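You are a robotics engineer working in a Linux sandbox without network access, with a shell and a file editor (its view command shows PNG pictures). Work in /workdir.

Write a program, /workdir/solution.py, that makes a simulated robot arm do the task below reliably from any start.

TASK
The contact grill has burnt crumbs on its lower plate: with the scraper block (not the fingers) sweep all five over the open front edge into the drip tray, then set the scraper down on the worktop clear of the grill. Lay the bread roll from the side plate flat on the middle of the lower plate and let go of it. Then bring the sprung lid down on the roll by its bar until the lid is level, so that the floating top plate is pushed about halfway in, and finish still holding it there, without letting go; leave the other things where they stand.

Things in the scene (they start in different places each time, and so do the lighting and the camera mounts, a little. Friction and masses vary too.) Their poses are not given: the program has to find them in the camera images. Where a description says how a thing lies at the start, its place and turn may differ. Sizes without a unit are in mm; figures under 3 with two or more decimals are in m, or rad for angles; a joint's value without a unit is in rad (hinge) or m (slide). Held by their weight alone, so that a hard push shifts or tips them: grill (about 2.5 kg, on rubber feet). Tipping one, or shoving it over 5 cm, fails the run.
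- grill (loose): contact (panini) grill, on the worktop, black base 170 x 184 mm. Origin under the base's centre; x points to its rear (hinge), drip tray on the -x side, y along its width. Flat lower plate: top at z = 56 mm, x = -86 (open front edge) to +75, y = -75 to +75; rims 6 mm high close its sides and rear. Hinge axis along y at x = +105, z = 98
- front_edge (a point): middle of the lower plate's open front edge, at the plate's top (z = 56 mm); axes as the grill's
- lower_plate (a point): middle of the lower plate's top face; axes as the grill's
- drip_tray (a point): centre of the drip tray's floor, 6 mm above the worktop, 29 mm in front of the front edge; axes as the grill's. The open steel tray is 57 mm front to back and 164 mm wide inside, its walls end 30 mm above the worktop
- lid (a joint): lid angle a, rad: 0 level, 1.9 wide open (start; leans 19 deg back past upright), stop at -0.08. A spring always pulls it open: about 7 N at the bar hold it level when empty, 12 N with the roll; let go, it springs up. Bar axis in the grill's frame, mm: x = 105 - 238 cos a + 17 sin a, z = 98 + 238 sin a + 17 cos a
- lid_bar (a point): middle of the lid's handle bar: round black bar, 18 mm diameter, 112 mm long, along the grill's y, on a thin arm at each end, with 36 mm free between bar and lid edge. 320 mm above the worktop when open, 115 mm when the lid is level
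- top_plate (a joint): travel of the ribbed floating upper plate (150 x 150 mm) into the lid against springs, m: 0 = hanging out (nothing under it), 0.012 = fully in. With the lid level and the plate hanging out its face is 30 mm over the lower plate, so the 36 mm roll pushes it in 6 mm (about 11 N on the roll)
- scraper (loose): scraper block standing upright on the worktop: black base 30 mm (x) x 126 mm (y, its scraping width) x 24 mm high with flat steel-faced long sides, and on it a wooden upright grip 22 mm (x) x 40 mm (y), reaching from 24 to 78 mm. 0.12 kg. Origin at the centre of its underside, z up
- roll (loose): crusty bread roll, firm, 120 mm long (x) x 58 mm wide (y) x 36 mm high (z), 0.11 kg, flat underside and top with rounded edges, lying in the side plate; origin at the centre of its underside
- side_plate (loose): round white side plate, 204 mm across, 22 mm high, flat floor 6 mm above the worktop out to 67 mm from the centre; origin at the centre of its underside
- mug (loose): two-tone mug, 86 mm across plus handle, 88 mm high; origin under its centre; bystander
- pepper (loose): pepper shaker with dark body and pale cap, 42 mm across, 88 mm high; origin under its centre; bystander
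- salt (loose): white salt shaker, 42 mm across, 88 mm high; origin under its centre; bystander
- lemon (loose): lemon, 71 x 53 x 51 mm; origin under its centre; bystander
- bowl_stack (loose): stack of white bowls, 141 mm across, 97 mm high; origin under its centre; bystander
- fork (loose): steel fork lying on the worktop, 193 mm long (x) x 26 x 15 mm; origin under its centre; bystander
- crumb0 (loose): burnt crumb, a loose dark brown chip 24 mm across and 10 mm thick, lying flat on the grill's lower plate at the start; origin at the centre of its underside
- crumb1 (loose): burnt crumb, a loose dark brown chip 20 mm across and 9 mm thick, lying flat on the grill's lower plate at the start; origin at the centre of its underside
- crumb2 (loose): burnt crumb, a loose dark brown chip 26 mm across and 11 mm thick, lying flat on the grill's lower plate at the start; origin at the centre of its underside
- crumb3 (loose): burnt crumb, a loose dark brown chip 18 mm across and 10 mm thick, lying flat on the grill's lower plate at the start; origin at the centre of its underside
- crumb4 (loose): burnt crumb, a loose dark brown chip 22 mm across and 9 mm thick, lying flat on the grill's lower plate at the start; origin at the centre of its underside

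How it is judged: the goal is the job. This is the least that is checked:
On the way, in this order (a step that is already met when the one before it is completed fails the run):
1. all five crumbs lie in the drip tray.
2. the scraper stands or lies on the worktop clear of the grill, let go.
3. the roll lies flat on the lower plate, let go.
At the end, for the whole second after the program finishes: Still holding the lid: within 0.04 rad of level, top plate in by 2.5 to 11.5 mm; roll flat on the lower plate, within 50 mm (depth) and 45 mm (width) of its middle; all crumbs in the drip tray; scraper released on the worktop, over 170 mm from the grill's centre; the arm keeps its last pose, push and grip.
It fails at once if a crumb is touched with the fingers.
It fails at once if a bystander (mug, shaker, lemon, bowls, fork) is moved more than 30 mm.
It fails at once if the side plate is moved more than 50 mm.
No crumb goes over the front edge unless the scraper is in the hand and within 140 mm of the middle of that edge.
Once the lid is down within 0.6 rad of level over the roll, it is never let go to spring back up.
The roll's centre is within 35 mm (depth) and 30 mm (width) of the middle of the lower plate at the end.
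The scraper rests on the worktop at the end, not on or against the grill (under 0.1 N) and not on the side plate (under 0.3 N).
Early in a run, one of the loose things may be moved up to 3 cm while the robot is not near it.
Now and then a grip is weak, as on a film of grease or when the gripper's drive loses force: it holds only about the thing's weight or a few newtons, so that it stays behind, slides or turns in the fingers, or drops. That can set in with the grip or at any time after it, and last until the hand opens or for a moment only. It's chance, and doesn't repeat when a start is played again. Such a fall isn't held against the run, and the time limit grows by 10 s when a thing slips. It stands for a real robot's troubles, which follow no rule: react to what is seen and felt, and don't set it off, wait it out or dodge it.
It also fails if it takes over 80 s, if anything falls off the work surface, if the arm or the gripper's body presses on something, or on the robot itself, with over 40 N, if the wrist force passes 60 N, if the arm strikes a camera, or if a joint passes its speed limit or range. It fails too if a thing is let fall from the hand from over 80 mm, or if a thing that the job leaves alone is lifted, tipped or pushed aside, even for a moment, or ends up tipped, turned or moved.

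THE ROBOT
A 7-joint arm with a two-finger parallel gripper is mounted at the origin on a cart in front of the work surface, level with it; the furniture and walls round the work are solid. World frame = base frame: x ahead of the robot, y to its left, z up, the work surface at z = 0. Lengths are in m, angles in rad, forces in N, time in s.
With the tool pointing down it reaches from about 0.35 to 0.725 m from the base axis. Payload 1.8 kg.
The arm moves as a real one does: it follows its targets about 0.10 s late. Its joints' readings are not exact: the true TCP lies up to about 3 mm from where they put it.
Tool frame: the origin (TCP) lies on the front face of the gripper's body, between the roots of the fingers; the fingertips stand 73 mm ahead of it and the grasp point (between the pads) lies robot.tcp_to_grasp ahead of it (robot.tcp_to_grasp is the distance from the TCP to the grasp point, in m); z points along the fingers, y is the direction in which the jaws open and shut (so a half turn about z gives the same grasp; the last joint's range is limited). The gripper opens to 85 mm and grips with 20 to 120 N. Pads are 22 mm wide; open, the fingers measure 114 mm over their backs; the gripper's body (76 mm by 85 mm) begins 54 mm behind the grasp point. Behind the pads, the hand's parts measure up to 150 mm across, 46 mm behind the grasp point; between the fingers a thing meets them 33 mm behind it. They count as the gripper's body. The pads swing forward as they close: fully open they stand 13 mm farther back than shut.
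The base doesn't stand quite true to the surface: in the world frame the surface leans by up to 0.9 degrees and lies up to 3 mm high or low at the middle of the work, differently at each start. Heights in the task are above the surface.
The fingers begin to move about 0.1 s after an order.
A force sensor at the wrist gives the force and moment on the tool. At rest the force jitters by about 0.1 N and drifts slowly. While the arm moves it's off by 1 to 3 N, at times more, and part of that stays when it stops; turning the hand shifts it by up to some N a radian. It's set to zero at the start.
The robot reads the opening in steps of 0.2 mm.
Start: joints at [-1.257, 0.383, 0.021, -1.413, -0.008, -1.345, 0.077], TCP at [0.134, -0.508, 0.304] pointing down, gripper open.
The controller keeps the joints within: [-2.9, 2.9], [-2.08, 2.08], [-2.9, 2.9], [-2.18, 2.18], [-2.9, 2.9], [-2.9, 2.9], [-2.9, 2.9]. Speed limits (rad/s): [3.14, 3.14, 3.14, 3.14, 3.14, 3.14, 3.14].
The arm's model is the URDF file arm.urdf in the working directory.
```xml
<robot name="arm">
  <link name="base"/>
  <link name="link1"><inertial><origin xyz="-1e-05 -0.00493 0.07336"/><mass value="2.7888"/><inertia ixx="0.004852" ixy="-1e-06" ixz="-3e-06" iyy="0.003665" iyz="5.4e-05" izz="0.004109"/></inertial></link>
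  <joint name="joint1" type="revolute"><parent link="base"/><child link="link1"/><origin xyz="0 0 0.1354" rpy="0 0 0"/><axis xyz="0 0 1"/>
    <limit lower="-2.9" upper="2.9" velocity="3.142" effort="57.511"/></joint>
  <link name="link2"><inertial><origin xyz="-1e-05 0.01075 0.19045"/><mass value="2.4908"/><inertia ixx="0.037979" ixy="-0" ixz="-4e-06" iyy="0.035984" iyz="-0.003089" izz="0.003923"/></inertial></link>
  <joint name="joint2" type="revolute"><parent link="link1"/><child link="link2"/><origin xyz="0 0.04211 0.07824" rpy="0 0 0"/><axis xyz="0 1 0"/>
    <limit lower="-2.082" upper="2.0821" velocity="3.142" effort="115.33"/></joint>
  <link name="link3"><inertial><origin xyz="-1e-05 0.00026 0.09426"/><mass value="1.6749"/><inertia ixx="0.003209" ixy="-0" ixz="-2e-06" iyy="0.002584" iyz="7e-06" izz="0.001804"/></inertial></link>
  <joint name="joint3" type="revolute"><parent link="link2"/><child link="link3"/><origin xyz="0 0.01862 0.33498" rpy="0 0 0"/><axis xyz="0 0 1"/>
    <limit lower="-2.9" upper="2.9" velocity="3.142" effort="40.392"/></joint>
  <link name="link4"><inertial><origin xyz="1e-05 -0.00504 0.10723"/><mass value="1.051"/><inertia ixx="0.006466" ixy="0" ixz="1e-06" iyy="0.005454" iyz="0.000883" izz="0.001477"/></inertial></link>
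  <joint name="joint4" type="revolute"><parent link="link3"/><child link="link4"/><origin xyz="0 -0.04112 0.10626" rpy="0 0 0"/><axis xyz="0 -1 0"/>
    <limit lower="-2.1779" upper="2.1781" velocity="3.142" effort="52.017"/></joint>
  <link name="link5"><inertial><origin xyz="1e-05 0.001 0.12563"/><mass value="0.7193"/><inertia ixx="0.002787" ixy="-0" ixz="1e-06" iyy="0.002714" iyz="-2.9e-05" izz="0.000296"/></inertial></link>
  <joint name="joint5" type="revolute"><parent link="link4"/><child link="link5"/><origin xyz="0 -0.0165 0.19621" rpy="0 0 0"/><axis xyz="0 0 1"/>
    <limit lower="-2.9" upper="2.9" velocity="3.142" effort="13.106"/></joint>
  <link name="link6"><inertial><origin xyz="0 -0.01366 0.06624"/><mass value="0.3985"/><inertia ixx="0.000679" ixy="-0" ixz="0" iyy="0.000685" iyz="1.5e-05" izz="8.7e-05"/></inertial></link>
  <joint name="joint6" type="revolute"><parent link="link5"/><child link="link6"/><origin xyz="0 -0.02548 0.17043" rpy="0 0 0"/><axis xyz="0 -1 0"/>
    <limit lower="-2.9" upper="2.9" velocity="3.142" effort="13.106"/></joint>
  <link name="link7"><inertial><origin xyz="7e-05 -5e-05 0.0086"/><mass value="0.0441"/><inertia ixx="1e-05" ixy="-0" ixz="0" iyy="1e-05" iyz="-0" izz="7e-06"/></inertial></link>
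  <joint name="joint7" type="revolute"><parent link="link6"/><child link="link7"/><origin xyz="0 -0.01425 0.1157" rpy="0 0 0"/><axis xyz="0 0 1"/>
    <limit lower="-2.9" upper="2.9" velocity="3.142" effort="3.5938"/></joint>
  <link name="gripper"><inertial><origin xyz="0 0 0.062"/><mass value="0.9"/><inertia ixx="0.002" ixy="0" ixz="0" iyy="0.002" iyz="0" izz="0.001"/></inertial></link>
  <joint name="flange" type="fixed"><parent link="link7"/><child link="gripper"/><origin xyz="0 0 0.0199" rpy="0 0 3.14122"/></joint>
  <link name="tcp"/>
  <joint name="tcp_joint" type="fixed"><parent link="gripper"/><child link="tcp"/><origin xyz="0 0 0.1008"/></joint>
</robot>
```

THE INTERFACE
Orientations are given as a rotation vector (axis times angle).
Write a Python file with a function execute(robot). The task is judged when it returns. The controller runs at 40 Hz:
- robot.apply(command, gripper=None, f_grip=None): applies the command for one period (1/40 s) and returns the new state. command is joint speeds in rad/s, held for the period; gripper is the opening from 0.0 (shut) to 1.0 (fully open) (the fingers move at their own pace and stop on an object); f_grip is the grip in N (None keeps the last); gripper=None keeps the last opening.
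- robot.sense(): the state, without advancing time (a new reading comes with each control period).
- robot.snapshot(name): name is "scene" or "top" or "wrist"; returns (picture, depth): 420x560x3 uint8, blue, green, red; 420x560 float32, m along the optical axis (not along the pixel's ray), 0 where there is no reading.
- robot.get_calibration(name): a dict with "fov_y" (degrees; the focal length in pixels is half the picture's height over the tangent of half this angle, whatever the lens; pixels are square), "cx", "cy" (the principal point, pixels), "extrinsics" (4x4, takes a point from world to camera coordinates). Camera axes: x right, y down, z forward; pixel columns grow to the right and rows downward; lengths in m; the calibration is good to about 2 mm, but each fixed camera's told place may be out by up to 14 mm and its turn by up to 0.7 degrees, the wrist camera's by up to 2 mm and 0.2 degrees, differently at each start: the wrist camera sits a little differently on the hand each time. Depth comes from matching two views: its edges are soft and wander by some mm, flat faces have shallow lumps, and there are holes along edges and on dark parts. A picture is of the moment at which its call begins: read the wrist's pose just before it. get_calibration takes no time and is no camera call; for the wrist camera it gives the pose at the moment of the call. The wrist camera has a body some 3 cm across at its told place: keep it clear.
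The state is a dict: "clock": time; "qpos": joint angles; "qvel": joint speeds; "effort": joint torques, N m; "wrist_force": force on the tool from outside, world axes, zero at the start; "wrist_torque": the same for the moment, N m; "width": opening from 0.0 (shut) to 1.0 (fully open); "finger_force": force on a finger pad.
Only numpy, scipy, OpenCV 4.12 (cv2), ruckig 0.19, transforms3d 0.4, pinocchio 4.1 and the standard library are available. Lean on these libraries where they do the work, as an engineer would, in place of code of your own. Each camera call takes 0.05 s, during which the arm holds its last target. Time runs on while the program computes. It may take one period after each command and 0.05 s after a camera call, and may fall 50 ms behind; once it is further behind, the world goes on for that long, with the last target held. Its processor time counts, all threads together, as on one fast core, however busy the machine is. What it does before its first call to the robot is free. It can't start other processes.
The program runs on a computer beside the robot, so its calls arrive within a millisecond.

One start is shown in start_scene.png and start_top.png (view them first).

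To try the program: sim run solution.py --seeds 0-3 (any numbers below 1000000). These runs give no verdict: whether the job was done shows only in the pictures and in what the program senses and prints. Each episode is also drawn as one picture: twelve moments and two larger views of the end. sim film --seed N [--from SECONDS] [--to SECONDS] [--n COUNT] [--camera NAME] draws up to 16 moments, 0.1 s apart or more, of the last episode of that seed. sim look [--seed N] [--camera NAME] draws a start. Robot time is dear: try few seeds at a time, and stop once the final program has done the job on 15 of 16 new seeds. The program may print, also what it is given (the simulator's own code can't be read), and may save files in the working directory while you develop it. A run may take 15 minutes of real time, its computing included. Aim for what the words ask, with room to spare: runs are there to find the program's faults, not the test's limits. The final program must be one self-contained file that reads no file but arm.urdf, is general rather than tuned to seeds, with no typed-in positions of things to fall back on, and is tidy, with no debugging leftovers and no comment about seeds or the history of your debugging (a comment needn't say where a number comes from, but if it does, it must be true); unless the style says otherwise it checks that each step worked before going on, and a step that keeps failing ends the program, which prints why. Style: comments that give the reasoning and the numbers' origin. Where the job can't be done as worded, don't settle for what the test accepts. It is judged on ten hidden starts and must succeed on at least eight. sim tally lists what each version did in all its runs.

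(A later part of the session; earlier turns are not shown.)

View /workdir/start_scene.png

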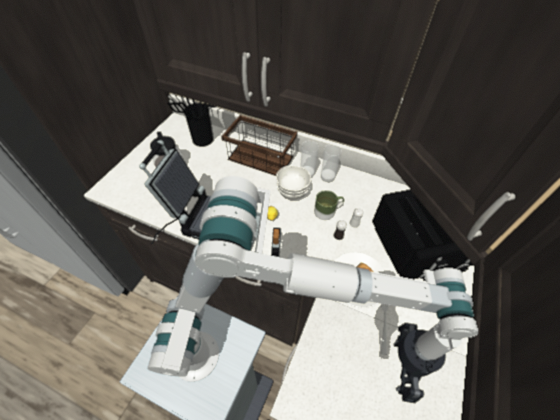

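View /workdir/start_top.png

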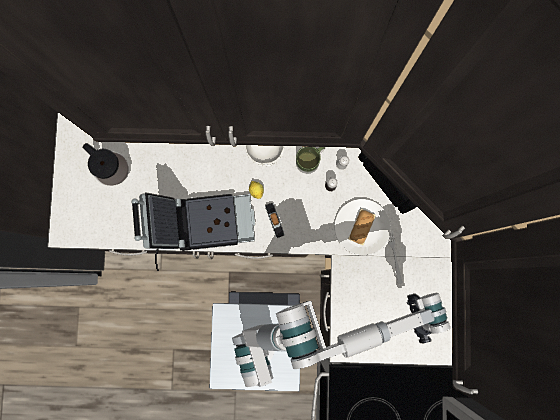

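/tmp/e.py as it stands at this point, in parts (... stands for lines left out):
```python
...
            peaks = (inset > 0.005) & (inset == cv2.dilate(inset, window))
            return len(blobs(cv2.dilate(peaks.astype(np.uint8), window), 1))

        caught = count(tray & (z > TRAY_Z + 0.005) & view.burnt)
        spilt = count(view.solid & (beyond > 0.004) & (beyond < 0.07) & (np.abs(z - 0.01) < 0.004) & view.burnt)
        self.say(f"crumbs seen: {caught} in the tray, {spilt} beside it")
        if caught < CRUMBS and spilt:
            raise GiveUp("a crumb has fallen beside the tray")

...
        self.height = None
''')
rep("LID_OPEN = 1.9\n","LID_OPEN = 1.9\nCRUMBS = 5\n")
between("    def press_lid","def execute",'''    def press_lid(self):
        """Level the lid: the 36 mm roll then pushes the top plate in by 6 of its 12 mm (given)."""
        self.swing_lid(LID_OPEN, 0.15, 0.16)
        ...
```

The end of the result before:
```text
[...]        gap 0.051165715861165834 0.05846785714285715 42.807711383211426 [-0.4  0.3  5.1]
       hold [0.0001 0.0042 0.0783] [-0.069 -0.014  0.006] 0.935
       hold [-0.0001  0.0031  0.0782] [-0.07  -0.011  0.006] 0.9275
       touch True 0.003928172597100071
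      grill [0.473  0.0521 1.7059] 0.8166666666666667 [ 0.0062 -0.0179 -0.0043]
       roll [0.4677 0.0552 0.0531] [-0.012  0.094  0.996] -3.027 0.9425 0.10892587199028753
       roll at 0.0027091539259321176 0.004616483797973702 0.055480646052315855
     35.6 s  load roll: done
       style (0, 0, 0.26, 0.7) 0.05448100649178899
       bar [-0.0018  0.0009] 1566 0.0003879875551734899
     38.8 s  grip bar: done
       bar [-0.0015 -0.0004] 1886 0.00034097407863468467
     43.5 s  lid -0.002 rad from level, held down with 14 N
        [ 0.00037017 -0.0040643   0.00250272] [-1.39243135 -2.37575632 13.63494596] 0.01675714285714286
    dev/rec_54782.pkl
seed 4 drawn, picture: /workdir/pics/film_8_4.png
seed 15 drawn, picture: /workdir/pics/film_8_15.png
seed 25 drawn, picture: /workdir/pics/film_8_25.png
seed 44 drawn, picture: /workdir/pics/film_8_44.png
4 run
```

```bash
cd /workdir; python3 dev/shots.py 70669 26.2 27.4 2; python3 dev/shots.py 54782 7.3 8.5 2; sim film --seed 4 --from 6.6 --to 9.8 --n 12 --camera scene;  sim film --seed 15 --from 26 --to 27.5 --n 4 --camera scene
```

```text
26.23 [ 0.1  0.2 -0.2] [-0.03 -0.03  0.  ] 82.7 0.0
26.27 [0.2 0.3 0.3] [-0.02 -0.05  0.  ] 76.1 0.0
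26.32 [0.2 0.4 0.1] [-0.01 -0.04  0.  ] 69.4 0.0
26.38 [0.2 1.3 0.1] [ 0.06 -0.06 -0.  ] 62.5 0.1
26.43 [-0.1  1.3  1.4] [-0.01 -0.05  0.  ] 57.6 43.4
26.48 [ 0.1 -0.2  2.2] [-0.06 -0.04  0.01] 57.6 43.1
26.52 [ 0.6 -0.1  4.9] [ 0.09 -0.07 -0.  ] 57.6 43.2
26.57 [0.8 0.4 5.8] [ 0.14 -0.15 -0.  ] 57.6 43.7
26.62 [ 0.4 -0.   2.1] [-0.34 -0.11  0.01] 57.0 50.8
26.68 [-0.7  0.3  0.4] [-0.07  0.02  0.01] 57.6 13.7
26.73 [ 0.8 -0.7 -0.6] [-0.16 -0.11 -0.  ] 57.6 9.2
26.77 [ 0.1  0.1 -1.9] [-0.06 -0.02  0.01] 57.6 8.4
26.82 [-0.7  1.  -1.9] [-0.02 -0.01  0.01] 57.6 7.3
26.88 [ 0.4 -0.5 -1.1] [-0.01 -0.04 -0.01] 57.6 5.5
26.93 [ 0.9 -0.1 -0.3] [ 0.03 -0.04 -0.  ] 57.6 3.2
26.98 [ 0.2 -1.5  0.2] [-0.05 -0.04 -0.  ] 52.3 0.0
27.02 [-0.3 -1.1 -0.1] [-0.01 -0.02  0.01] 44.6 0.0
27.07 [ 0.9 -1.3  3.3] [ 0.01 -0.06 -0.01] 36.8 0.0
27.12 [ 0.5 -0.8  1.4] [-0.04 -0.04 -0.  ] 29.0 0.0
27.18 [ 0.9  0.5 -0.1] [ 0.02 -0.05 -0.  ] 20.9 0.0
27.23 [0.1 0.2 0. ] [-0.02 -0.03  0.01] 12.9 0.0
27.27 [0.2 0.4 0. ] [-0.01 -0.04 -0.  ] 4.9 0.0
27.32 [ 0.5 -0.2 -0.1] [-0.02 -0.03  0.  ] 3.6 0.0
27.38 [ 0.5 -0.1  0.1] [-0.01 -0.04  0.  ] 10.9 0.0
7.33 [-0.1 -0.2  0. ] [ 0.02 -0.    0.  ] 65.9 0.0
7.38 [-0.2 -0.2 -0. ] [ 0.02 -0.   -0.01] 58.8 0.0
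7.42 [-0.2 -0.3 -0. ] [ 0.02 -0.01 -0.  ] 51.4 0.0
7.47 [-1.4 -0.2  0.7] [ 0.02  0.13 -0.01] 43.7 0.2
7.53 [0.2 0.2 1.7] [-0.03 -0.05  0.01] 39.2 70.4
7.58 [ 0.8 -0.3  4.5] [-0.02  0.07 -0.  ] 39.2 70.8
7.62 [ 1.9 -0.5  6.6] [ 0.08  0.17 -0.01] 39.2 71.4
7.67 [1.7 0.4 7. ] [ 0.06  0.19 -0.02] 39.2 71.2
7.72 [0.4 0.1 4.8] [ 0.04 -0.01 -0.  ] 39.2 71.4
7.78 [ 1.8 -0.3  0.7] [-0.01 -0.43  0.  ] 39.5 21.5
7.83 [ 0.2  0.4 -2.9] [ 0.03 -0.03 -0.01] 39.7 9.4
7.88 [-1.9  0.6 -1. ] [ 0.05  0.18 -0.02] 39.7 7.8
7.92 [ 0.2 -0.2 -2.4] [ 0.02 -0.01  0.  ] 39.7 5.8
7.97 [-0.5 -0.1 -0.6] [ 0.02  0.02 -0.  ] 39.7 4.1
8.03 [-0.   0.2 -0.5] [ 0.02  0.02 -0.  ] 39.3 3.9
8.07 [-0.8 -0.4 -0.4] [ 0.02 -0.02 -0.01] 31.7 0.0
8.12 [-0.2 -0.1 -1.1] [ 0.02 -0.02 -0.  ] 23.7 0.0
8.18 [-0.7 -0.5  2.7] [ 0.02 -0.01 -0.  ] 15.7 0.0
8.22 [ 0.3 -0.8  1.3] [-0.01 -0.03 -0.  ] 7.6 0.0
8.28 [ 0.2 -0.4 -0.6] [ 0.03  0.01 -0.  ] 0.7 0.0
8.32 [-0.2 -0.5  0.2] [ 0.04 -0.   -0.01] 0.0 0.0
8.38 [-0.2 -0.   0. ] [ 0.03  0.   -0.01] 0.0 0.0
8.43 [ 0.1 -0.1 -0.4] [ 0.03  0.01 -0.  ] 2.4 0.0
8.47 [-0.2 -0.2 -0.6] [ 0.03 -0.01  0.  ] 9.5 0.0
picture: /workdir/pics/part_0_4.png
picture: /workdir/pics/part_1_15.png
```

View /workdir/pics/part_0_4.png

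View /workdir/pics/part_1_15.png

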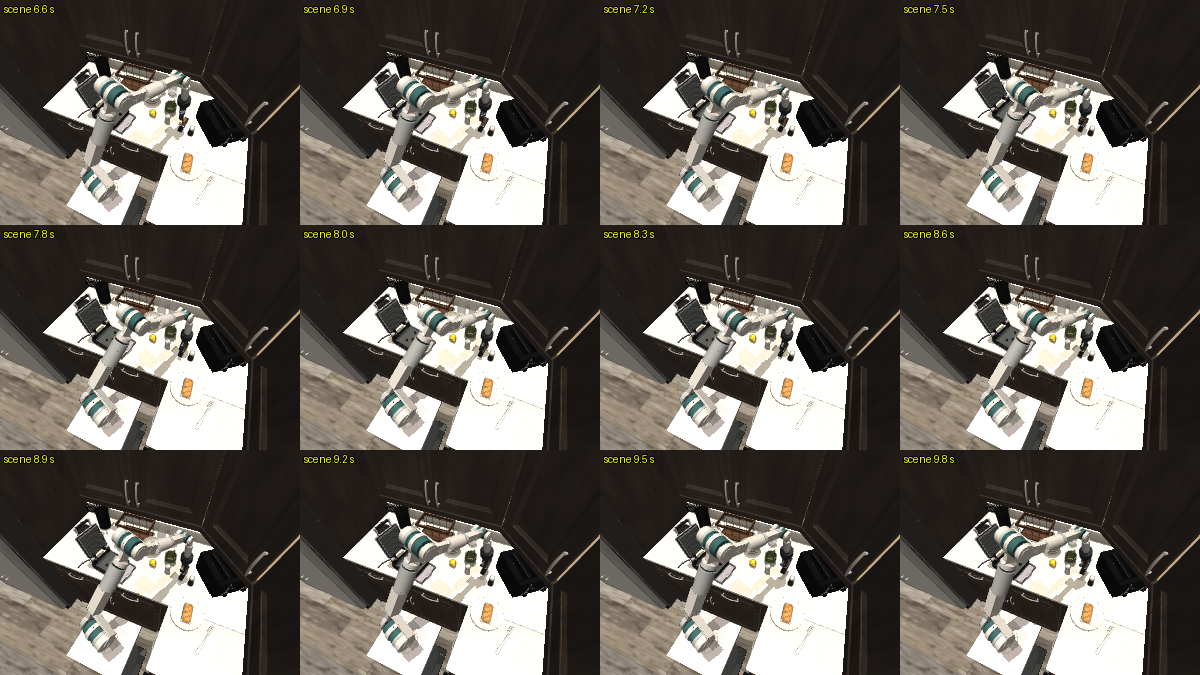

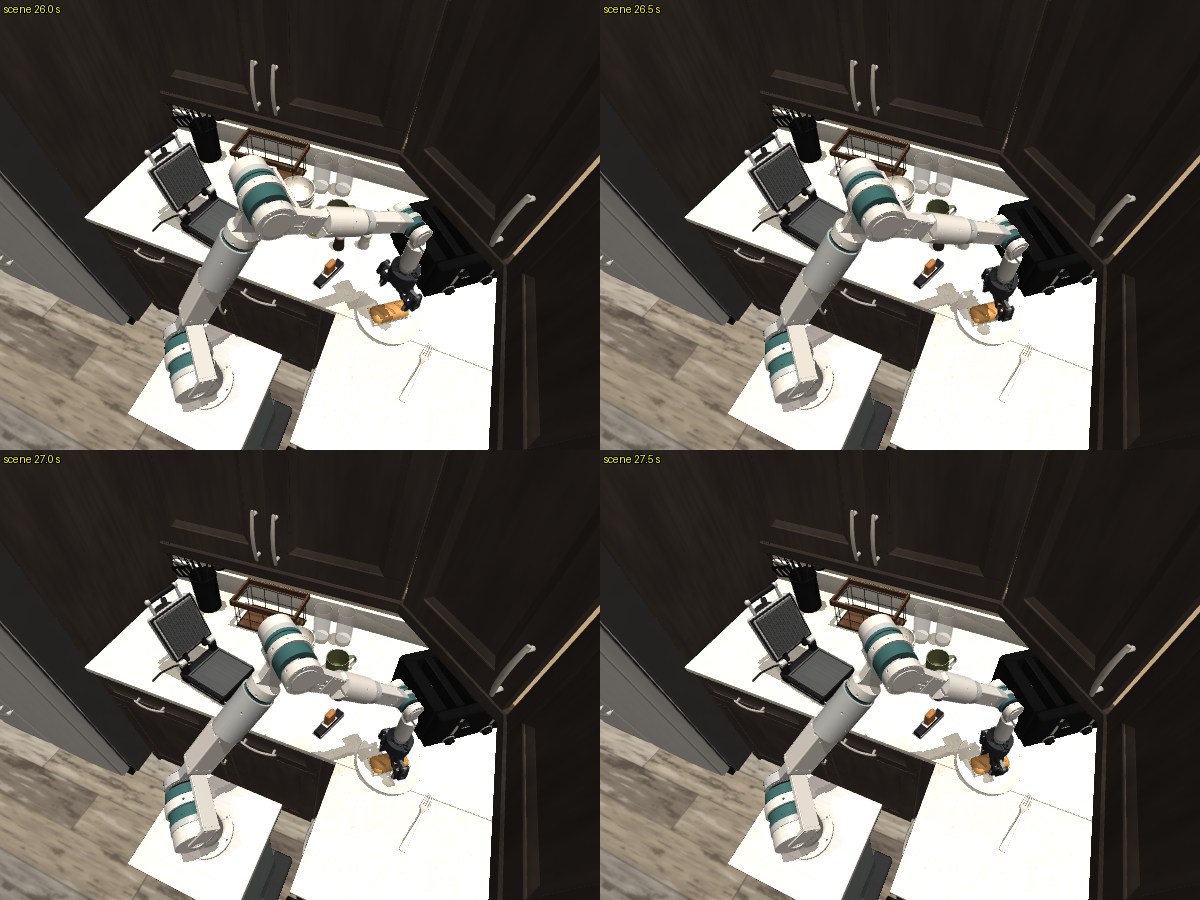

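```bash
cd /workdir; cat > /tmp/e.py <<'E'
import sys;sys.path.insert(0,'dev')
from ed import *
# ---- arm
rep('''        camera = np.linalg.inv(robot''','''        self.weakened = False                     # this grip has already been reported as weak
        camera = np.linalg.inv(robot''')
rep('''    def forward(self, q):''','''    @property
    def holding(self):
        return self.held_width is not None and self.width > self.held_width - 0.008

    @property
    def weak(self):
        """The pad force falls to a third or less as a thing starts to slide out (measured)."""
        return self.state["finger_force"] < 0.4 * self.grip_force

    def forward(self, q):''')
rep('''    def step(self, q):''','''    def outline(self, pose, width):
        """Corners of the hand (given sizes), both open and closed to a width, and of the camera."""
        halves = [(0.011, width / 2 + 0.007, FINGERTIP), (0.011, 0.057, FINGERTIP - 0.013), (0.018, 0.066, 0.035),
                  (0.02, 0.075, 0.008), (0.038, 0.043, 0), (0.038, 0, 0), (0.04, 0.02, -0.05),
                  (0.04, 0.02, -0.1), (0.04, 0.02, -0.16), (0.04, 0.04, -0.236)]
        corners = [(sx * x, sy * y, z) for x, y, z in halves for sx, sy in product((-1, 1), repeat=2)]
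        return transform(pose, np.r_[corners, self.camera + list(product((-0.02, 0.02), repeat=3))])

    def step(self, q):''')
rep('''a knock or a lost grip; stops and returns True if
        touch''','''a knock or a failing grip; stops and returns True if
        touch''')
rep('''            if self.held_width and self.width < self.held_width - 0.008:
                raise StepFailed("the grip was lost")
''','''            if self.held_width and not self.holding:
                raise StepFailed("the grip was lost")
            if self.held_width and self.weak and not self.weakened and not touch:
                self.weakened = True
                raise StepFailed("the grip has gone weak")
''')
rep("        self.held_width = self.width\n","        self.held_width, self.weakened = self.width, False\n")
rep('''def thinned(''','''def waypoints(start, end, bow=np.zeros(3)):
    path = curve(start, end, bow)
    return [path(s) for s in np.linspace(0.1, 1, 10)]


def thinned(''')
# ---- map / thing
rep('''    def under(self''','''    def headroom(self, points):
        """How far the lowest-clearing of some points (x, y, height) is above what was seen there."""
        return (points[:, 2] - np.nan_to_num(self.heights[self.cells(points)])).min()

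    def under(self''')
rep('''        self.grasp = shift(z=tip_height + FINGERTIP) @ DOWN  # the TCP in the thing's frame
''','''        self.tip_height = tip_height
''')
rep('''        self.in_hand = None     # its pose in the tool frame while it is held
''','''        self.origin = None      # the pose from which it was last picked up
        self.in_hand = None     # its pose in the tool frame while it is held

    def grasp(self, pitch=0.0):
        """The TCP in the thing's frame, pitched about the jaws' axis; the tips' corners stay level."""
        return shift(z=self.tip_height + 0.011 * abs(np.sin(pitch))) @ turn(pitch * Y) @ shift(z=FINGERTIP) @ DOWN
''')
between("    def fit(self","def bar_position",'''    def fit(self, points, pose, freedom):
        """Refine a pose to the points; also gives the share of them that lie on the surface."""
        points = thinned(points, 400)

        def moved(values):
            change = np.zeros(6)
            change[freedom] = values
            return pose @ shift(*change[:3]) @ turn(change[3:] / 0.05, self.boxes[0, 0])  # turns as arcs at 50 mm

        def residuals(values):  # the last terms hold whatever the view leaves undecided
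            return np.r_[self.distance(local(moved(values), points)), 0.2 * values]

        result = least_squares(residuals, np.zeros(len(freedom)), loss="soft_l1", f_scale=0.001,
                               x_scale=0.01, ftol=1e-3, max_nfev=25)
        return moved(result.x), np.mean(np.abs(result.fun[:len(points)]) < 0.003)


# What a fit may change, of x, y, z and the turns about them: standing flat, between the pads, anyhow.
STANDING, PINCHED, LOOSE = [0, 1, 2, 5], [0, 2, 4], [0, 1, 2, 3, 4, 5]


''')
rep("self.grill = self.furniture = self.scraper_home = None\n","""self.grill = self.furniture = None
        self.caught = 0  # crumbs last counted in the tray
        self.style = self.bar_offset = self.unloaded = None
""")
rep('''self.load_roll, self.grip_bar):
            self.attempt(step)
        self.press_lid()
''','''self.load_roll, self.close_lid):
            self.attempt(step)
''')
between("        for _ in range(ATTEMPTS):\n            try:","        raise GiveUp(f\"'{name}'",'''        for count in range(ATTEMPTS):
            try:
                if count:
                    self.recover()
                step()
                self.say(f"{name}: done")
                return
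            except StepFailed as trouble:
                self.say(f"{name}: {trouble}")
''')
rep("ATTEMPTS = 4","ATTEMPTS = 6")
between("    def recover","    # ------------------------------------------------------------ surr",'''    def recover(self):
        """Put down what is slipping, if there is a place for it below, and back off upwards."""
        arm = self.arm
        for thing in (self.scraper, self.roll):
            if thing.in_hand is None:
                continue
            pose = arm.pose @ thing.in_hand
            if not arm.holding:
                thing.place, thing.in_hand = pose[:3, 3], None
            elif arm.weak and (rest := self.rest_below(thing, pose)) is not None:
                self.set_down(thing, rest)
        if not arm.holding:
            arm.set_fingers(FULL_OPENING)
        arm.wait(0.1)
        arm.move(self.kept_clear(shift(z=max(0, 0.2 - arm.pose[2, 3], 0.02 * (not arm.holding))) @ arm.pose), 0.2)
        if not arm.holding and arm.pose[2, 3] < VIEW_HEIGHT - 0.02:
            arm.move(self.kept_clear(shift(z=VIEW_HEIGHT - arm.pose[2, 3]) @ arm.pose), 0.2)

    def rest_below(self, thing, pose):
        """Where a held thing can be stood without carrying it any further, or None."""
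        x, y, z = local(self.grill, pose[:3, 3])
        if thing is self.scraper and abs(x) < 0.1 and abs(y) < 0.015 and z < PLATE_Z + 0.022:
            return self.scraper_over_plate(max(x, -0.03), y, 0)  # back along the swept track, off the edge
        if norm(pose[:2, 3] - thing.origin[:2, 3]) < 0.02:
            return thing.origin
        if np.all(np.abs(self.map.heights[self.map.under(pose, *(thing.boxes[0, 1, :2] + 0.02))]) < 0.006):
            return self.on_worktop(pose[:3, 3], bearing(pose[:3, 0])) if pose[2, 2] > 0.9 else None
        return None

''')
between("        arm.move(self.kept_clear(shift(z=max(0, 0.2 -","\n    def rest_below",'''        arm.move(self.kept_clear(shift(z=max(0, VIEW_HEIGHT - arm.pose[2, 3])) @ arm.pose), 0.2)
''')
rep('''    def look(self):''','''    def headroom(self, pose, thing):
        """The gap between the hand, about a thing, and whatever stands below it."""
        points = self.arm.outline(pose, thing.width)
        points[:, 2] -= points[:, :2] @ self.plane[:2] + self.plane[2]
        return self.map.headroom(points)

    def distance_map(self, thing, pose):
        """How far what stands in each map cell is from a thing's surface."""
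        distances = np.full(self.map.heights.shape, np.inf)
        near = (norm(self.map.xy - pose[:2, 3]) < 0.12) & np.isfinite(self.map.heights)
        xy = self.map.xy[near]
        z = self.map.heights[near] + xy @ self.plane[:2] + self.plane[2]
        distances[near] = thing.distance(local(pose, np.c_[xy, z]))
        return distances

    def look(self):''')
rep('''        self.grill = self.on_worktop(guess, guess[2])
''','''        self.grill = self.on_worktop(guess, guess[2])
        # The hand hides most of the open lid from the camera, so draw its face into the map.
        lid = self.map.under(self.grill @ shift(0.135), 0.04, 0.1)
        behind = (self.map.xy[lid] - self.grill[:2, 3]) @ self.grill[:2, 0] - (HINGE[0] - 0.02)
        self.map.heights[lid] = HINGE[2] - behind * np.tan(LID_OPEN)
''')
between("    def recognise","    def carry",'''    def recognise(self, thing, view):
        """The pose of the scraper or the roll in a wrist view, or None."""
        proud = self.above_support(view)
        for blob in blobs(proud & view.brown, 250)[:4]:
            if blob[[0, -1]].any() or blob[:, [0, -1]].any():
                continue  # cut off by the picture's edge, the roll could pass for the grip
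            brown = view.points[blob]
            if thing is self.roll:
                pose = self.match_roll(brown)
            else:
                pose = self.match_scraper(brown, view.points[proud & view.around(brown.mean(0), 0.1)])
            if pose is not None:
                print("  ", thing.name, pose[:3, 3].round(4), pose[:3, 2].round(3), round(bearing(pose[:3, 1]), 3))  # DBG
                thing.place = pose[:3, 3]
                return pose
        return None

    def match_roll(self, crust):
        spreads, axes = np.linalg.eigh(np.cov(crust.T))
        if not 0.085 < np.sqrt(12 * spreads[2]) < 0.14:  # the length of an evenly filled box
            return None
        guess = self.on_worktop(crust.mean(0), bearing(axes[:, 2]))
        guess[2, 3] = np.median(crust[:, 2]) - 0.036
        pose, share = self.roll.fit(crust, guess, STANDING)
        tilted, tilted_share = self.roll.fit(crust, pose, LOOSE)
        print("   shares", share, tilted_share)  # DBG
        # The rounded crust fixes small tilts poorly, so believe a tilt only if it fits clearly better.
        if tilted_share > share + 0.08:
            pose, share = tilted, tilted_share
        return pose if share > 0.65 else None

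    def match_scraper(self, wood, surroundings):
        """Try the model about the wooden grip at every turn: standing, failing that toppled."""
        scraper = self.scraper
        if not 0.028 < np.sqrt(12 * np.linalg.eigvalsh(np.cov(wood.T))[2]) < 0.085:
            return None
        crown = wood[wood[:, 2] > np.percentile(wood[:, 2], 90) - 0.006].mean(0)
        turns = [turn(angle * Z) for angle in np.linspace(0, 2 * np.pi, 36, endpoint=False)]
        level = self.on_worktop(crown, 0)
        level[2, 3] = crown[2] - 0.078
        standing = (level @ yaw for yaw in turns)
        toppled = (shift(*(wood.mean(0) - 0.011 * Z)) @ yaw @ turn(bank * X) @ turn(pitch * Y) @ shift(z=-0.053)
                   for yaw, bank, pitch in product(turns, (-0.4, 0, 0.4), (0, 0.4, 0.8, 1.2, 1.6, 2.0)))
        few = thinned(surroundings, 200)
        for guesses, freedom in ((standing, STANDING), (toppled, LOOSE)):
            matches = []
            ranked = sorted(guesses, key=lambda g: np.minimum(np.abs(scraper.distance(local(g, few))), 0.01).sum())
            for pose in ranked[:1 if freedom is STANDING else 4]:
                for reach in (0.012, 0.008):
                    own = surroundings[scraper.distance(local(pose, surroundings)) < reach]
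                    if len(own) < 100:
                        break
                    pose, share = scraper.fit(own, pose, freedom)
                else:
                    # A true match has the wood on the grip alone, and most of the base's length besides.
                    grip = local(pose, wood)
                    on_grip = np.mean((np.abs(scraper.distance(grip)) < 0.004) & (np.abs(grip[:, 1]) < 0.025))
                    print("   match", len(freedom), share, on_grip, np.ptp(local(pose, own)[:, 1]))  # DBG
                    if share > 0.75 and on_grip > 0.85 and np.ptp(local(pose, own)[:, 1]) > 0.09:
                        matches.append((share * len(own), pose))
            if matches:
                return max(matches, key=lambda match: match[0])[1]
        return None

    def locate(self, thing):
        """Look for a thing where it was last known, then where the hand hid the view, then where
        the top camera shows it."""
        for back, ask_top in ((0, False), (0.11, False), (0, True)):
            if ask_top:
                thing.place = self.look_from_top()[1].get(thing, thing.place)
            heading = bearing(thing.place) + thing.heading
            if norm(thing.place[:2] - self.grill[:2, 3]) < 0.2:
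                heading = bearing(-self.grill[:3, 0])
            x, y, z = local(self.grill, thing.place - back * turn(heading * Z)[:3, 0])
            self.hover(transform(self.grill, np.array([min(x, 0.05), y, z])), heading)  # short of the lid
            pose = self.recognise(thing, self.look())
            if pose is not None:
                return pose
        raise StepFailed(f"the {thing.name} is not to be seen")

    # ------------------------------------------------------------ handling

    def choose_grasp(self, thing, pose):
        """The thing's frame (it is symmetric) and the TCP for the plainest grip that is reachable
        and clear. A toppled scraper comes out gripped at a slant, so that it can be stood up."""
        options = []
        for frame, pitch in product((pose, pose @ turn(np.pi * Z)), np.linspace(-1.2, 1.2, 13)):
            grasp = frame @ thing.grasp(pitch)
            slant = np.arccos(np.clip(-grasp[2, 2], -1, 1))
            headroom, gap = self.headroom(grasp, thing), self.clearance(grasp)[0]
            if slant < 1.0 and headroom > -0.006:  # the map's edges are soft by about that much
                wrong_side = np.cos(bearing(grasp[:3, 0]) - bearing(pose[:3, 3]) - thing.heading) < 0
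                cost = pitch ** 2 + slant ** 2 + 0.5 * wrong_side - 150 * min(headroom, 0.001) - 15 * min(gap, 0.03)
                options.append((cost, frame, grasp))
        for _, frame, grasp in sorted(options, key=lambda option: option[0]):
            if self.arm.solve(waypoints(self.arm.pose, shift(z=0.1) @ grasp) + [grasp]) is not None:
                print("   grasp", _, rotation_between(frame @ thing.grasp(), grasp).round(2), self.headroom(grasp, thing), self.clearance(grasp)[0])  # DBG
                return frame, grasp
        raise StepFailed(f"there is no clear way to grip the {thing.name}")

    def pick(self, thing, pose):
        """Grip a thing from above and lift it to carrying height."""
        arm = self.arm
        self.map.heights[self.distance_map(thing, pose) < 0.008] = 0  # it is no obstacle to itself
        pose, grasp = self.choose_grasp(thing, pose)
        lift = max(0.04, CARRY_HEIGHT - pose[2, 3]) + 0.04 * (1 - pose[2, 2])  # more, to swing upright
        arm.move(self.kept_clear(shift(z=max(lift, 0.07)) @ grasp))
        arm.move(self.kept_clear(shift(z=0.06) @ grasp)) if self.clearance(shift(z=0.06) @ grasp)[0] < KEEP_OFF else None
        arm.move(grasp, 0.15)
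        arm.wait(0.1)
        arm.grip(thing.width, thing.force)
        thing.origin, thing.in_hand = pose, np.linalg.inv(grasp) @ pose
        arm.move(self.kept_clear(shift(z=lift) @ grasp), 0.25)
        self.measure_hold(thing, self.look())

    def measure_hold(self, thing, view):
        """Update how a thing sits in the hand; between the pads it can only slide and swing."""
        hand = self.arm.actual
        x, y, z = view.axes(hand)
        near = view.valid & (z > 0.02) & (z < 0.14) & (np.abs(x) < 0.075) & (np.abs(y) < 0.075)
        points = local(hand, view.points[near & view.brown if thing is self.roll else near])
        seen, share = thing.fit(points, thing.in_hand, PINCHED) if len(points) > 500 else (None, 0)
        if share < 0.5:
            raise StepFailed(f"the {thing.name} does not show in the hand")
        print("   hold", seen[:3, 3].round(4), rotation_between(thing.in_hand, seen).round(3), share)  # DBG
        thing.in_hand = seen

''')
between("        arm.move(self.kept_clear(shift(z=max(lift, 0.07))","        self.measure_hold(thing, self.look())\n\n    def measure_hold",'''        # Under a cabinet the wrist has to lean out early in the lift, which takes an extra waypoint.
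        heights = (0.05, lift) if self.clearance(shift(z=0.05) @ grasp)[0] < 0.02 else (lift,)
        way_up = [self.kept_clear(shift(z=height) @ grasp) for height in heights]
        for above in reversed(way_up):
            arm.move(above)
        arm.move(grasp, 0.15)
        arm.wait(0.1)
        arm.grip(thing.width, thing.force)
        thing.origin, thing.in_hand = pose, np.linalg.inv(grasp) @ pose
        for above in way_up:
            arm.move(above, 0.25)
''')
rep("lift = max(0.04, CARRY","lift = max(0.06, CARRY")
rep("np.array([curve(start, goal, bow)(s) for s in np.linspace(0.1, 0.9, 9)])","np.array(waypoints(start, goal, bow))")
# ---- sweep
between("    def sweep_crumbs","            # Come down midway",'''    def scraper_sits_well(self):
        """Firmly held, square enough for the hand to clear the lid, and with the pads still on the grip."""
        change = self.scraper.grasp() @ self.scraper.in_hand
        return not self.arm.weak and change[2, 2] > np.cos(0.3) and change[2, 3] > -0.015

    def sweep_crumbs(self):
        arm, scraper = self.arm, self.scraper
        if scraper.in_hand is None:
            if self.caught == CRUMBS:
                return
            self.pick(scraper, self.locate(scraper))
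        for _ in range(3):
            if not self.scraper_sits_well():
                break
            # From over the rear of the plate the camera sees all of it past the scraper.
            self.carry(scraper, self.scraper_over_plate(0.04, 0, 0.09))
            view = self.look()
            self.measure_hold(scraper, view)
            self.measure_grill(view)
            crumbs = self.crumbs_on_plate(view)
            if not len(crumbs):
                return
            if not self.scraper_sits_well():
                break
''')
rep('''        self.put_scraper_away()
        raise StepFailed("crumbs are left, so the scraper is to be gripped afresh")''','''        self.put_scraper_away()
        raise StepFailed("the scraper was stood down, to be gripped afresh")''')
rep("        caught = count(","        self.caught = count(");rep("seen: {caught}","seen: {self.caught}");rep("if caught < CRUMBS","if self.caught < CRUMBS")
between("    def parking_place","    # ------------------------------------------------------------ roll",'''    def parking_place(self, wish):
        """Bare worktop on which the scraper can be stood, as near as may be to a wished-for pose."""
        room = self.map.room(np.abs(self.map.heights) < 0.005)
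        reach = norm(self.map.xy)
        # It must end over 170 mm from the grill's centre (given); keep 50 mm more.
        fit = (room > 0.025) & (reach > 0.39) & (reach < 0.68) & (norm(self.map.xy - self.grill[:2, 3]) > 0.22)
        spots = self.map.xy[::2, ::2][fit[::2, ::2]]
        options = []
        for twist in np.linspace(-np.pi / 2, np.pi / 2, 9):
            heading = bearing(wish[:3, 1]) - np.pi / 2 + twist
            spine = spots[:, None] + np.linspace(-0.055, 0.055, 7)[:, None] * turn(heading * Z)[:2, 1]
            gaps = room[self.map.cells(spine)].min(1)
            costs = 0.06 * norm(spots - wish[:2, 3]) + 0.006 * abs(twist) - np.minimum(gaps, 0.04)
            options += [(cost, spot, heading) for cost, spot in zip(costs[gaps > 0.022], spots[gaps > 0.022])]
        start, hand = self.arm.pose, np.linalg.inv(self.scraper.in_hand)
        for _, spot, heading in sorted(options, key=lambda option: option[0])[:1500]:
            place = self.on_worktop(spot, heading)
            low, high = place @ hand, shift(z=CARRY_HEIGHT) @ place @ hand
            if (min(self.clearance(low)[0], self.clearance(high)[0]) > 0.025
                    and all(self.headroom(shift(*aside) @ low, self.scraper) > 0.005
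                            for aside in product((-0.008, 0.008), repeat=2))
                    and self.arm.solve(waypoints(start, high) + [low]) is not None):
                print("   park", _, spot, heading)  # DBG
                return place
        raise StepFailed("no free place for the scraper is in sight")

    def put_scraper_away(self):
        scraper = self.scraper
        place = self.parking_place(scraper.origin)
        self.carry(scraper, shift(z=CARRY_HEIGHT) @ place)
        # Choose again with a fresh view: a neighbour may have been moved since the last one.
        self.measure_hold(scraper, self.look())
        place = self.parking_place(place)
        self.carry(scraper, shift(z=CARRY_HEIGHT) @ place)
        self.set_down(scraper, place)

    def is_parked(self, pose):
        """On the worktop itself, away from the grill, and with a bare strip all round."""
        distances = self.distance_map(self.scraper, pose)
        crowding = np.sum((distances > 0.008) & (distances < 0.014) & (self.map.heights > 0.008))
        height = local(self.on_worktop(pose[:3, 3], 0), transform(pose, self.scraper.boxes[0, 0]))[2]
        print("   parked?", crowding, height)  # DBG
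        return norm(pose[:2, 3] - self.grill[:2, 3]) > 0.2 and height < 0.019 and crowding < 4

    def park_scraper(self):
        scraper = self.scraper
        if scraper.in_hand is None:
            pose = self.locate(scraper)
            if self.is_parked(pose):
                return
            self.pick(scraper, pose)
        self.put_scraper_away()
        pose = self.recognise(scraper, self.look())
        if pose is None or not self.is_parked(pose):
            raise StepFailed("the scraper is not seen resting clear on the worktop")

''')
# ---- lid
between("        x, y, z = view.axes(self.grill @ shift(*expected))","        if mask.sum() < 100",'''        x, y, z = view.axes(self.grill @ shift(*expected))
        arc = np.abs(cv2.magnitude(x + float(expected[0] - HINGE[0]), z + float(expected[2] - HINGE[2])) - norm(BAR_LEVEL))
        beside_fingers, _, ahead = view.axes(self.arm.actual)
        # Only the stretch between the fingers and the arm at the bar's end.
        mask = (view.solid & (arc < 0.02) & (cv2.magnitude(x, z) < 0.065) & (np.abs(y) < 0.048)
                & (beside_fingers > 0.022) & (ahead > 0.008))
''')
between("        expected = bar_position(angle)\n","        if mask.sum() < 100",'''        x, y, z = view.axes(self.grill @ shift(*HINGE))
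        on_arc = (np.abs(cv2.magnitude(x, z) - norm(BAR_LEVEL)) < 0.02) & (np.abs(lid_angle(x, z) - angle - 0.08) < 0.18)
        beside_fingers, _, ahead = view.axes(self.arm.actual)
        is_hand = (beside_fingers < 0.022) & (ahead < FINGERTIP + 0.004) | (ahead < 0.008)
        mask = view.solid & on_arc & ~is_hand & (np.abs(y) < 0.048)  # short of the arms at its ends
''')
rep("return expected + (centre[0], 0, centre[1])","return HINGE + (centre[0], 0, centre[1])")
rep('''@ BAR_LEVEL

''','''@ BAR_LEVEL


def lid_angle(x, z):
    """The lid's angle when its bar is at x, z from the hinge."""
    return np.arctan2(z, -x) - np.arctan2(BAR_LEVEL[2], -BAR_LEVEL[0])

''')
between("        arm.move(shift(*self.bar_offset) @ self.hand_on_bar(LID_OPEN","    def swing_lid",'''        standoff = arm.pose
        try:
            arm.move(shift(*self.bar_offset) @ self.hand_on_bar(LID_OPEN, self.style), 0.12)
            arm.wait(0.2)
            self.unloaded = arm.force
            arm.grip(2 * BAR_RADIUS, 30)  # light, so that the bar can turn between the pads
        except StepFailed:
            arm.set_fingers(opening)
            arm.move(standoff, 0.12)
            raise

''')
rep("        arm.opening = 0.05  #","        arm.opening = opening = 0.05  #")
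rep('''            if arm.width < BAR_RADIUS:
                raise GiveUp("the bar slipped''','''            if not arm.holding:
                raise StepFailed("the bar slipped''')
between("    def press_lid","def execute",'''    def close_lid(self):
        """Level the lid: the 36 mm roll then pushes the top plate in by 6 of its 12 mm (given)."""
        self.grip_bar()
        ordered = error = 0.15  # slow down here, before the top plate meets the roll
        self.swing_lid(LID_OPEN, ordered, 0.16)
        for _ in range(ATTEMPTS):
            self.swing_lid(ordered, ordered - error, 0.04)
            ordered -= error
            try:  # the bar may shift between the pads, so go by where the camera sees it
                error = lid_angle(*(self.measure_bar(0.0) - HINGE)[::2])
            except StepFailed:
                error = 0.0  # look again; starting over would mean letting the lid go
                continue
            push = (self.arm.force - self.unloaded)[2]
            self.say(f"lid {error:+.3f} rad from level, held down with {push:.0f} N")
            print("   ", self.bar_offset, self.arm.force - self.unloaded, self.arm.width, self.arm.state["finger_force"])  # DBG
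            if abs(error) < 0.007:
                return
        raise GiveUp("the lid is not seen to settle level")


''')
save()
E
python3 /tmp/e.py
cat > dev/drop.py <<'E'

# fault injection: open the hand part-way through chosen carries
_carry=Job.carry; _step=Arm.step
_st={'n':{}, 'left':None,'open':0}
def _c(self,thing,pose):
    k=_st['n'][thing.name]=_st['n'].get(thing.name,0)+1
    if (thing.name,k) in PLAN:_st['left']=PLAN[thing.name,k]
    _carry(self,thing,pose)
def _s(self,q):
    if _st['left'] is not None:
        _st['left']-=1
        if _st['left']<0:_st['left']=None;_st['open']=6;_st['w']=self.width+.008;print('INJECT')
    o=self.opening
    if _st['open']:_st['open']-=1;self.opening=max(o,_st['w'])
    _step(self,q);self.opening=o
Job.carry=_c;Arm.step=_s
E
(cat dev/drop.py; echo "PLAN={('scraper',1):8,('roll',1):22}")>dev/d1.py;  bash dev/go.sh 12,18 dev/d1.py
```

```text
seed 12: ran (47.9 s, 0.05 s of it while the program computed)
  peaks (forces smoothed over 0.04 s; joint_speed as a share of its limit): {'wrist_N': 27.69, 'joint_speed': 0.54}
  printed:
      grill [0.4702 0.1116 1.4126] 0.8133333333333334 [ 0.0133 -0.01   -0.0043]
      4.3 s  survey: done
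       match 4 0.9575 0.9915572232645403 0.12188525382151709
       scraper [ 0.5359 -0.2252  0.0036] [-0.01  0.01  1.  ] 2.989
       grasp -0.599786167116943 [0. 0. 0.] 0.029271262492875705 0.058191128862226535
       hold [ 0.0005 -0.      0.112 ] [-0.     0.012  0.   ] 0.92
    INJECT
      9.6 s  sweep crumbs: the grip has gone weak
      9.8 s  sweep crumbs: the grip was lost
       match 4 0.9275 0.9970530451866405 0.13232632512698084
       scraper [ 0.5207 -0.1904  0.0032] [-0.011  0.01   1.   ] 2.791
       grasp -0.5222300277757282 [ 0.19 -0.07  0.  ] 0.03771854403159806 0.08986624635306642
       hold [ 0.009  -0.      0.1136] [0.    0.022 0.   ] 0.9425
       hold [ 0.0086 -0.      0.1136] [ 0.    -0.006  0.   ] 0.9125
      grill [0.4699 0.1111 1.4101] 0.8466666666666667 [ 0.0128 -0.0108 -0.0044]
       crumbs [[-0.028, -0.003, 0.066], [-0.063, -0.024, 0.065], [-0.042, 0.015, 0.065], [0.015, 0.044, 0.065], [0.009, -0.045, 0.065]] 0.056381524
     21.6 s  crumbs seen: 5 in the tray, 0 beside it
       hold [ 0.0088 -0.      0.1138] [0.    0.002 0.   ] 0.9125
      grill [0.4698 0.111  1.4126] 0.8333333333333334 [ 0.0133 -0.0108 -0.0046]
       crumbs [] 0.056342784
     22.6 s  sweep crumbs: done
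       park -0.038290022349805074 [ 0.5  -0.21] -1.9215206199490593
       hold [ 0.0091 -0.      0.1135] [0.   0.01 0.  ] 0.945
       park -0.03999999910593033 [ 0.5  -0.21] -1.9214753365693487
       touch True -0.00026785241073398747
       match 4 0.97 1.0 0.12287521225292657
       scraper [ 0.4995 -0.2092  0.0026] [-0.009  0.011  1.   ] 2.772
       parked? 0 0.011676841450744964
     28.1 s  park scraper: done
       shares 0.9425 0.965
       roll [ 0.3286 -0.4146  0.009 ] [-0.007  0.01   1.   ] -1.874
       roll at -0.5414181862852525 0.0565687061185291 0.0047342762748029
       grasp -0.5998603444142794 [0. 0. 0.] 0.0022490031402164334 0.1014040173224933
     32.3 s  load roll: the grip has gone weak
       touch False -0.002915111553768404
       shares 0.9275 0.95
       roll [ 0.3278 -0.4183  0.009 ] [-0.007  0.009  1.   ] -1.871
       roll at -0.5451763651734395 0.05679812604007883 0.004717036031757474
       grasp -0.5998640298252409 [-0. -0.  0.] 0.0022861576848495022 0.09920417482123517
       hold [ 0.0005 -0.      0.0778] [-0.    -0.007  0.   ] 0.9225
    INJECT
     40.1 s  load roll: the grip has gone weak
     40.4 s  load roll: the grip was lost
       shares 0.9325 0.9525
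       roll [ 0.4014 -0.2831  0.0022] [-0.008  0.01   1.   ] -1.659
       roll at -0.4000227211857611 0.005504877608058358 -0.0015514968533635294
       grasp -0.27316782203587053 [-0.04 -0.4   0.  ] 0.0011932504533571386 0.2130972310661189
     45.2 s  load roll: the hand met something unexpected
     46.4 s  load roll: a move is out of the arm's reach
     46.5 s  load roll: a move is out of the arm's reach
     46.5 s  stopped: 'load roll' failed 6 times
    dev/rec_95722.pkl
seed 18: ran (64.63 s, 0.08 s of it while the program computed)
  peaks (forces smoothed over 0.04 s; joint_speed as a share of its limit): {'wrist_N': 7.08, 'joint_speed': 0.55}
  printed:
      grill [0.5061 0.1485 1.3792] 0.8233333333333334 [ 0.0148 -0.0008 -0.0033]
      4.5 s  survey: done
       match 4 0.97 0.998501872659176 0.12284272793920661
       scraper [ 0.4775 -0.2643  0.0024] [-0.011  0.002  1.   ] 3.133
       grasp -0.599876530637064 [-0.  0. -0.] 0.037862073504070864 0.10106820453903512
      8.5 s  sweep crumbs: the grip has gone weak
       touch True 0.002041654216899405
       match 4 0.965 0.9992283950617284 0.12306353710966164
       scraper [ 0.4792 -0.2644  0.0024] [-0.011  0.001  1.   ] 3.133
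       grasp -0.5998792405831221 [ 0.  0. -0.] 0.03783630094481101 0.09974500630785896
     14.3 s  sweep crumbs: the hand met something unexpected
    INJECT
     15.6 s  sweep crumbs: the grip has gone weak
       park -0.03786429177235916 [ 0.48 -0.3 ] -1.5797913200449507
     15.8 s  sweep crumbs: the grip was lost
       match 4 0.9525 1.0 0.12307315551760967
       scraper [ 0.4366 -0.2467  0.002 ] [-0.011  0.002  1.   ] -3.135
       grasp -0.5998727051746813 [-0. -0. -0.] 0.037779030767119595 0.14067743845691677
     19.9 s  sweep crumbs: the grip has gone weak
       touch True -0.00031946145291358863
       match 4 0.9625 0.9969040247678018 0.12230881409180981
       scraper [ 0.4395 -0.2455  0.0019] [-0.011  0.001  1.   ] -3.138
       grasp -0.5998795690561667 [-0. -0.  0.] 0.037787503145741926 0.1394853077091812
       hold [-0.     0.     0.112] [-0.     0.021  0.   ] 0.9475
       hold [-0.0004  0.      0.112 ] [-0.    -0.008 -0.   ] 0.8975
      grill [0.506  0.1485 1.3799] 0.84 [ 0.0161 -0.0034 -0.0034]
       crumbs [[-0.055, -0.025, 0.065], [-0.018, 0.008, 0.066], [0.011, 0.041, 0.065], [-0.061, 0.027, 0.064], [0.006, -0.039, 0.065]] 0.056094572
     33.2 s  crumbs seen: 4 in the tray, 0 beside it
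       hold [-0.0004  0.      0.112 ] [-0.    -0.001  0.   ] 0.925
      grill [0.5059 0.1484 1.379 ] 0.8233333333333334 [ 0.0156 -0.0017 -0.0035]
       crumbs [] 0.05617061
     34.2 s  sweep crumbs: done
       park -0.03913211578716526 [ 0.44 -0.26] -1.567278872026823
       hold [-1.00e-04  0.00e+00  1.12e-01] [-0.     0.006  0.   ] 0.975
       park -0.03999999910593033 [ 0.44 -0.26] -1.5672654586558765
       touch True -0.0003713508534149007
       match 4 0.95 1.0 0.12393743039145133
       scraper [ 0.4382 -0.2605  0.002 ] [-0.011  0.001  1.   ] -3.14
       parked? 0 0.011917338996823762
     40.0 s  park scraper: done
       shares 0.94 0.955
       roll [ 0.3296 -0.4212  0.0064] [-0.009  0.002  1.   ] -1.804
       roll at -0.592751877367039 0.0643542143514501 0.00407764998966767
       grasp -0.599907525316156 [0. 0. 0.] 0.002874527846387913 0.09794348046462586
     44.0 s  load roll: the grip has gone weak
       touch False -0.0029480904639487965
       shares 0.9275 0.9425
       roll [ 0.3282 -0.4258  0.0062] [-0.01   0.002  1.   ] -1.819
       roll at -0.5976041978366768 0.06492140414951993 0.003913098377087475
       grasp -0.5999010475928246 [0. 0. 0.] 0.0021416933973531956 0.09440706071244254
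       hold [ 0.0008 -0.      0.0781] [ 0.    -0.015 -0.   ] 0.94
    INJECT
     51.6 s  load roll: the grip has gone weak
     51.9 s  load roll: the grip was lost
       shares 0.9675 0.9925
       roll [ 0.3534 -0.3107  0.0213] [-0.011  0.002  1.   ] -1.877
       roll at -0.4797105510761994 0.061898926670479304 0.018824374772948977
       grasp -0.5998810557487033 [ 0.  0. -0.] 0.01278259153524616 0.15453170033479452
     56.2 s  load roll: the fingers closed to 36 mm, not 58
       shares 0.83 0.8125
       roll [ 0.3502 -0.3175  0.0207] [-0.01   0.002  1.   ] -1.46
       roll at -0.48703480614310357 0.06368872179008123 0.018262286845645268
       grasp -0.5998900790427439 [ 0.  0. -0.] 0.006678044715339268 0.15225078994265004
     60.9 s  load roll: the fingers closed to 41 mm, not 58
       shares 0.825 0.9975
       roll [ 0.3529 -0.3299  0.0196] [0.121 0.837 0.534] -1.742
       roll at -0.49865896103187285 0.058690211415898676 0.017087718661911288
     63.2 s  load roll: there is no clear way to grip the roll
     63.2 s  stopped: 'load roll' failed 6 times
    dev/rec_22975.pkl
seed 12 drawn, picture: /workdir/pics/film_10_12.png
seed 18 drawn, picture: /workdir/pics/film_10_18.png
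2 run
```

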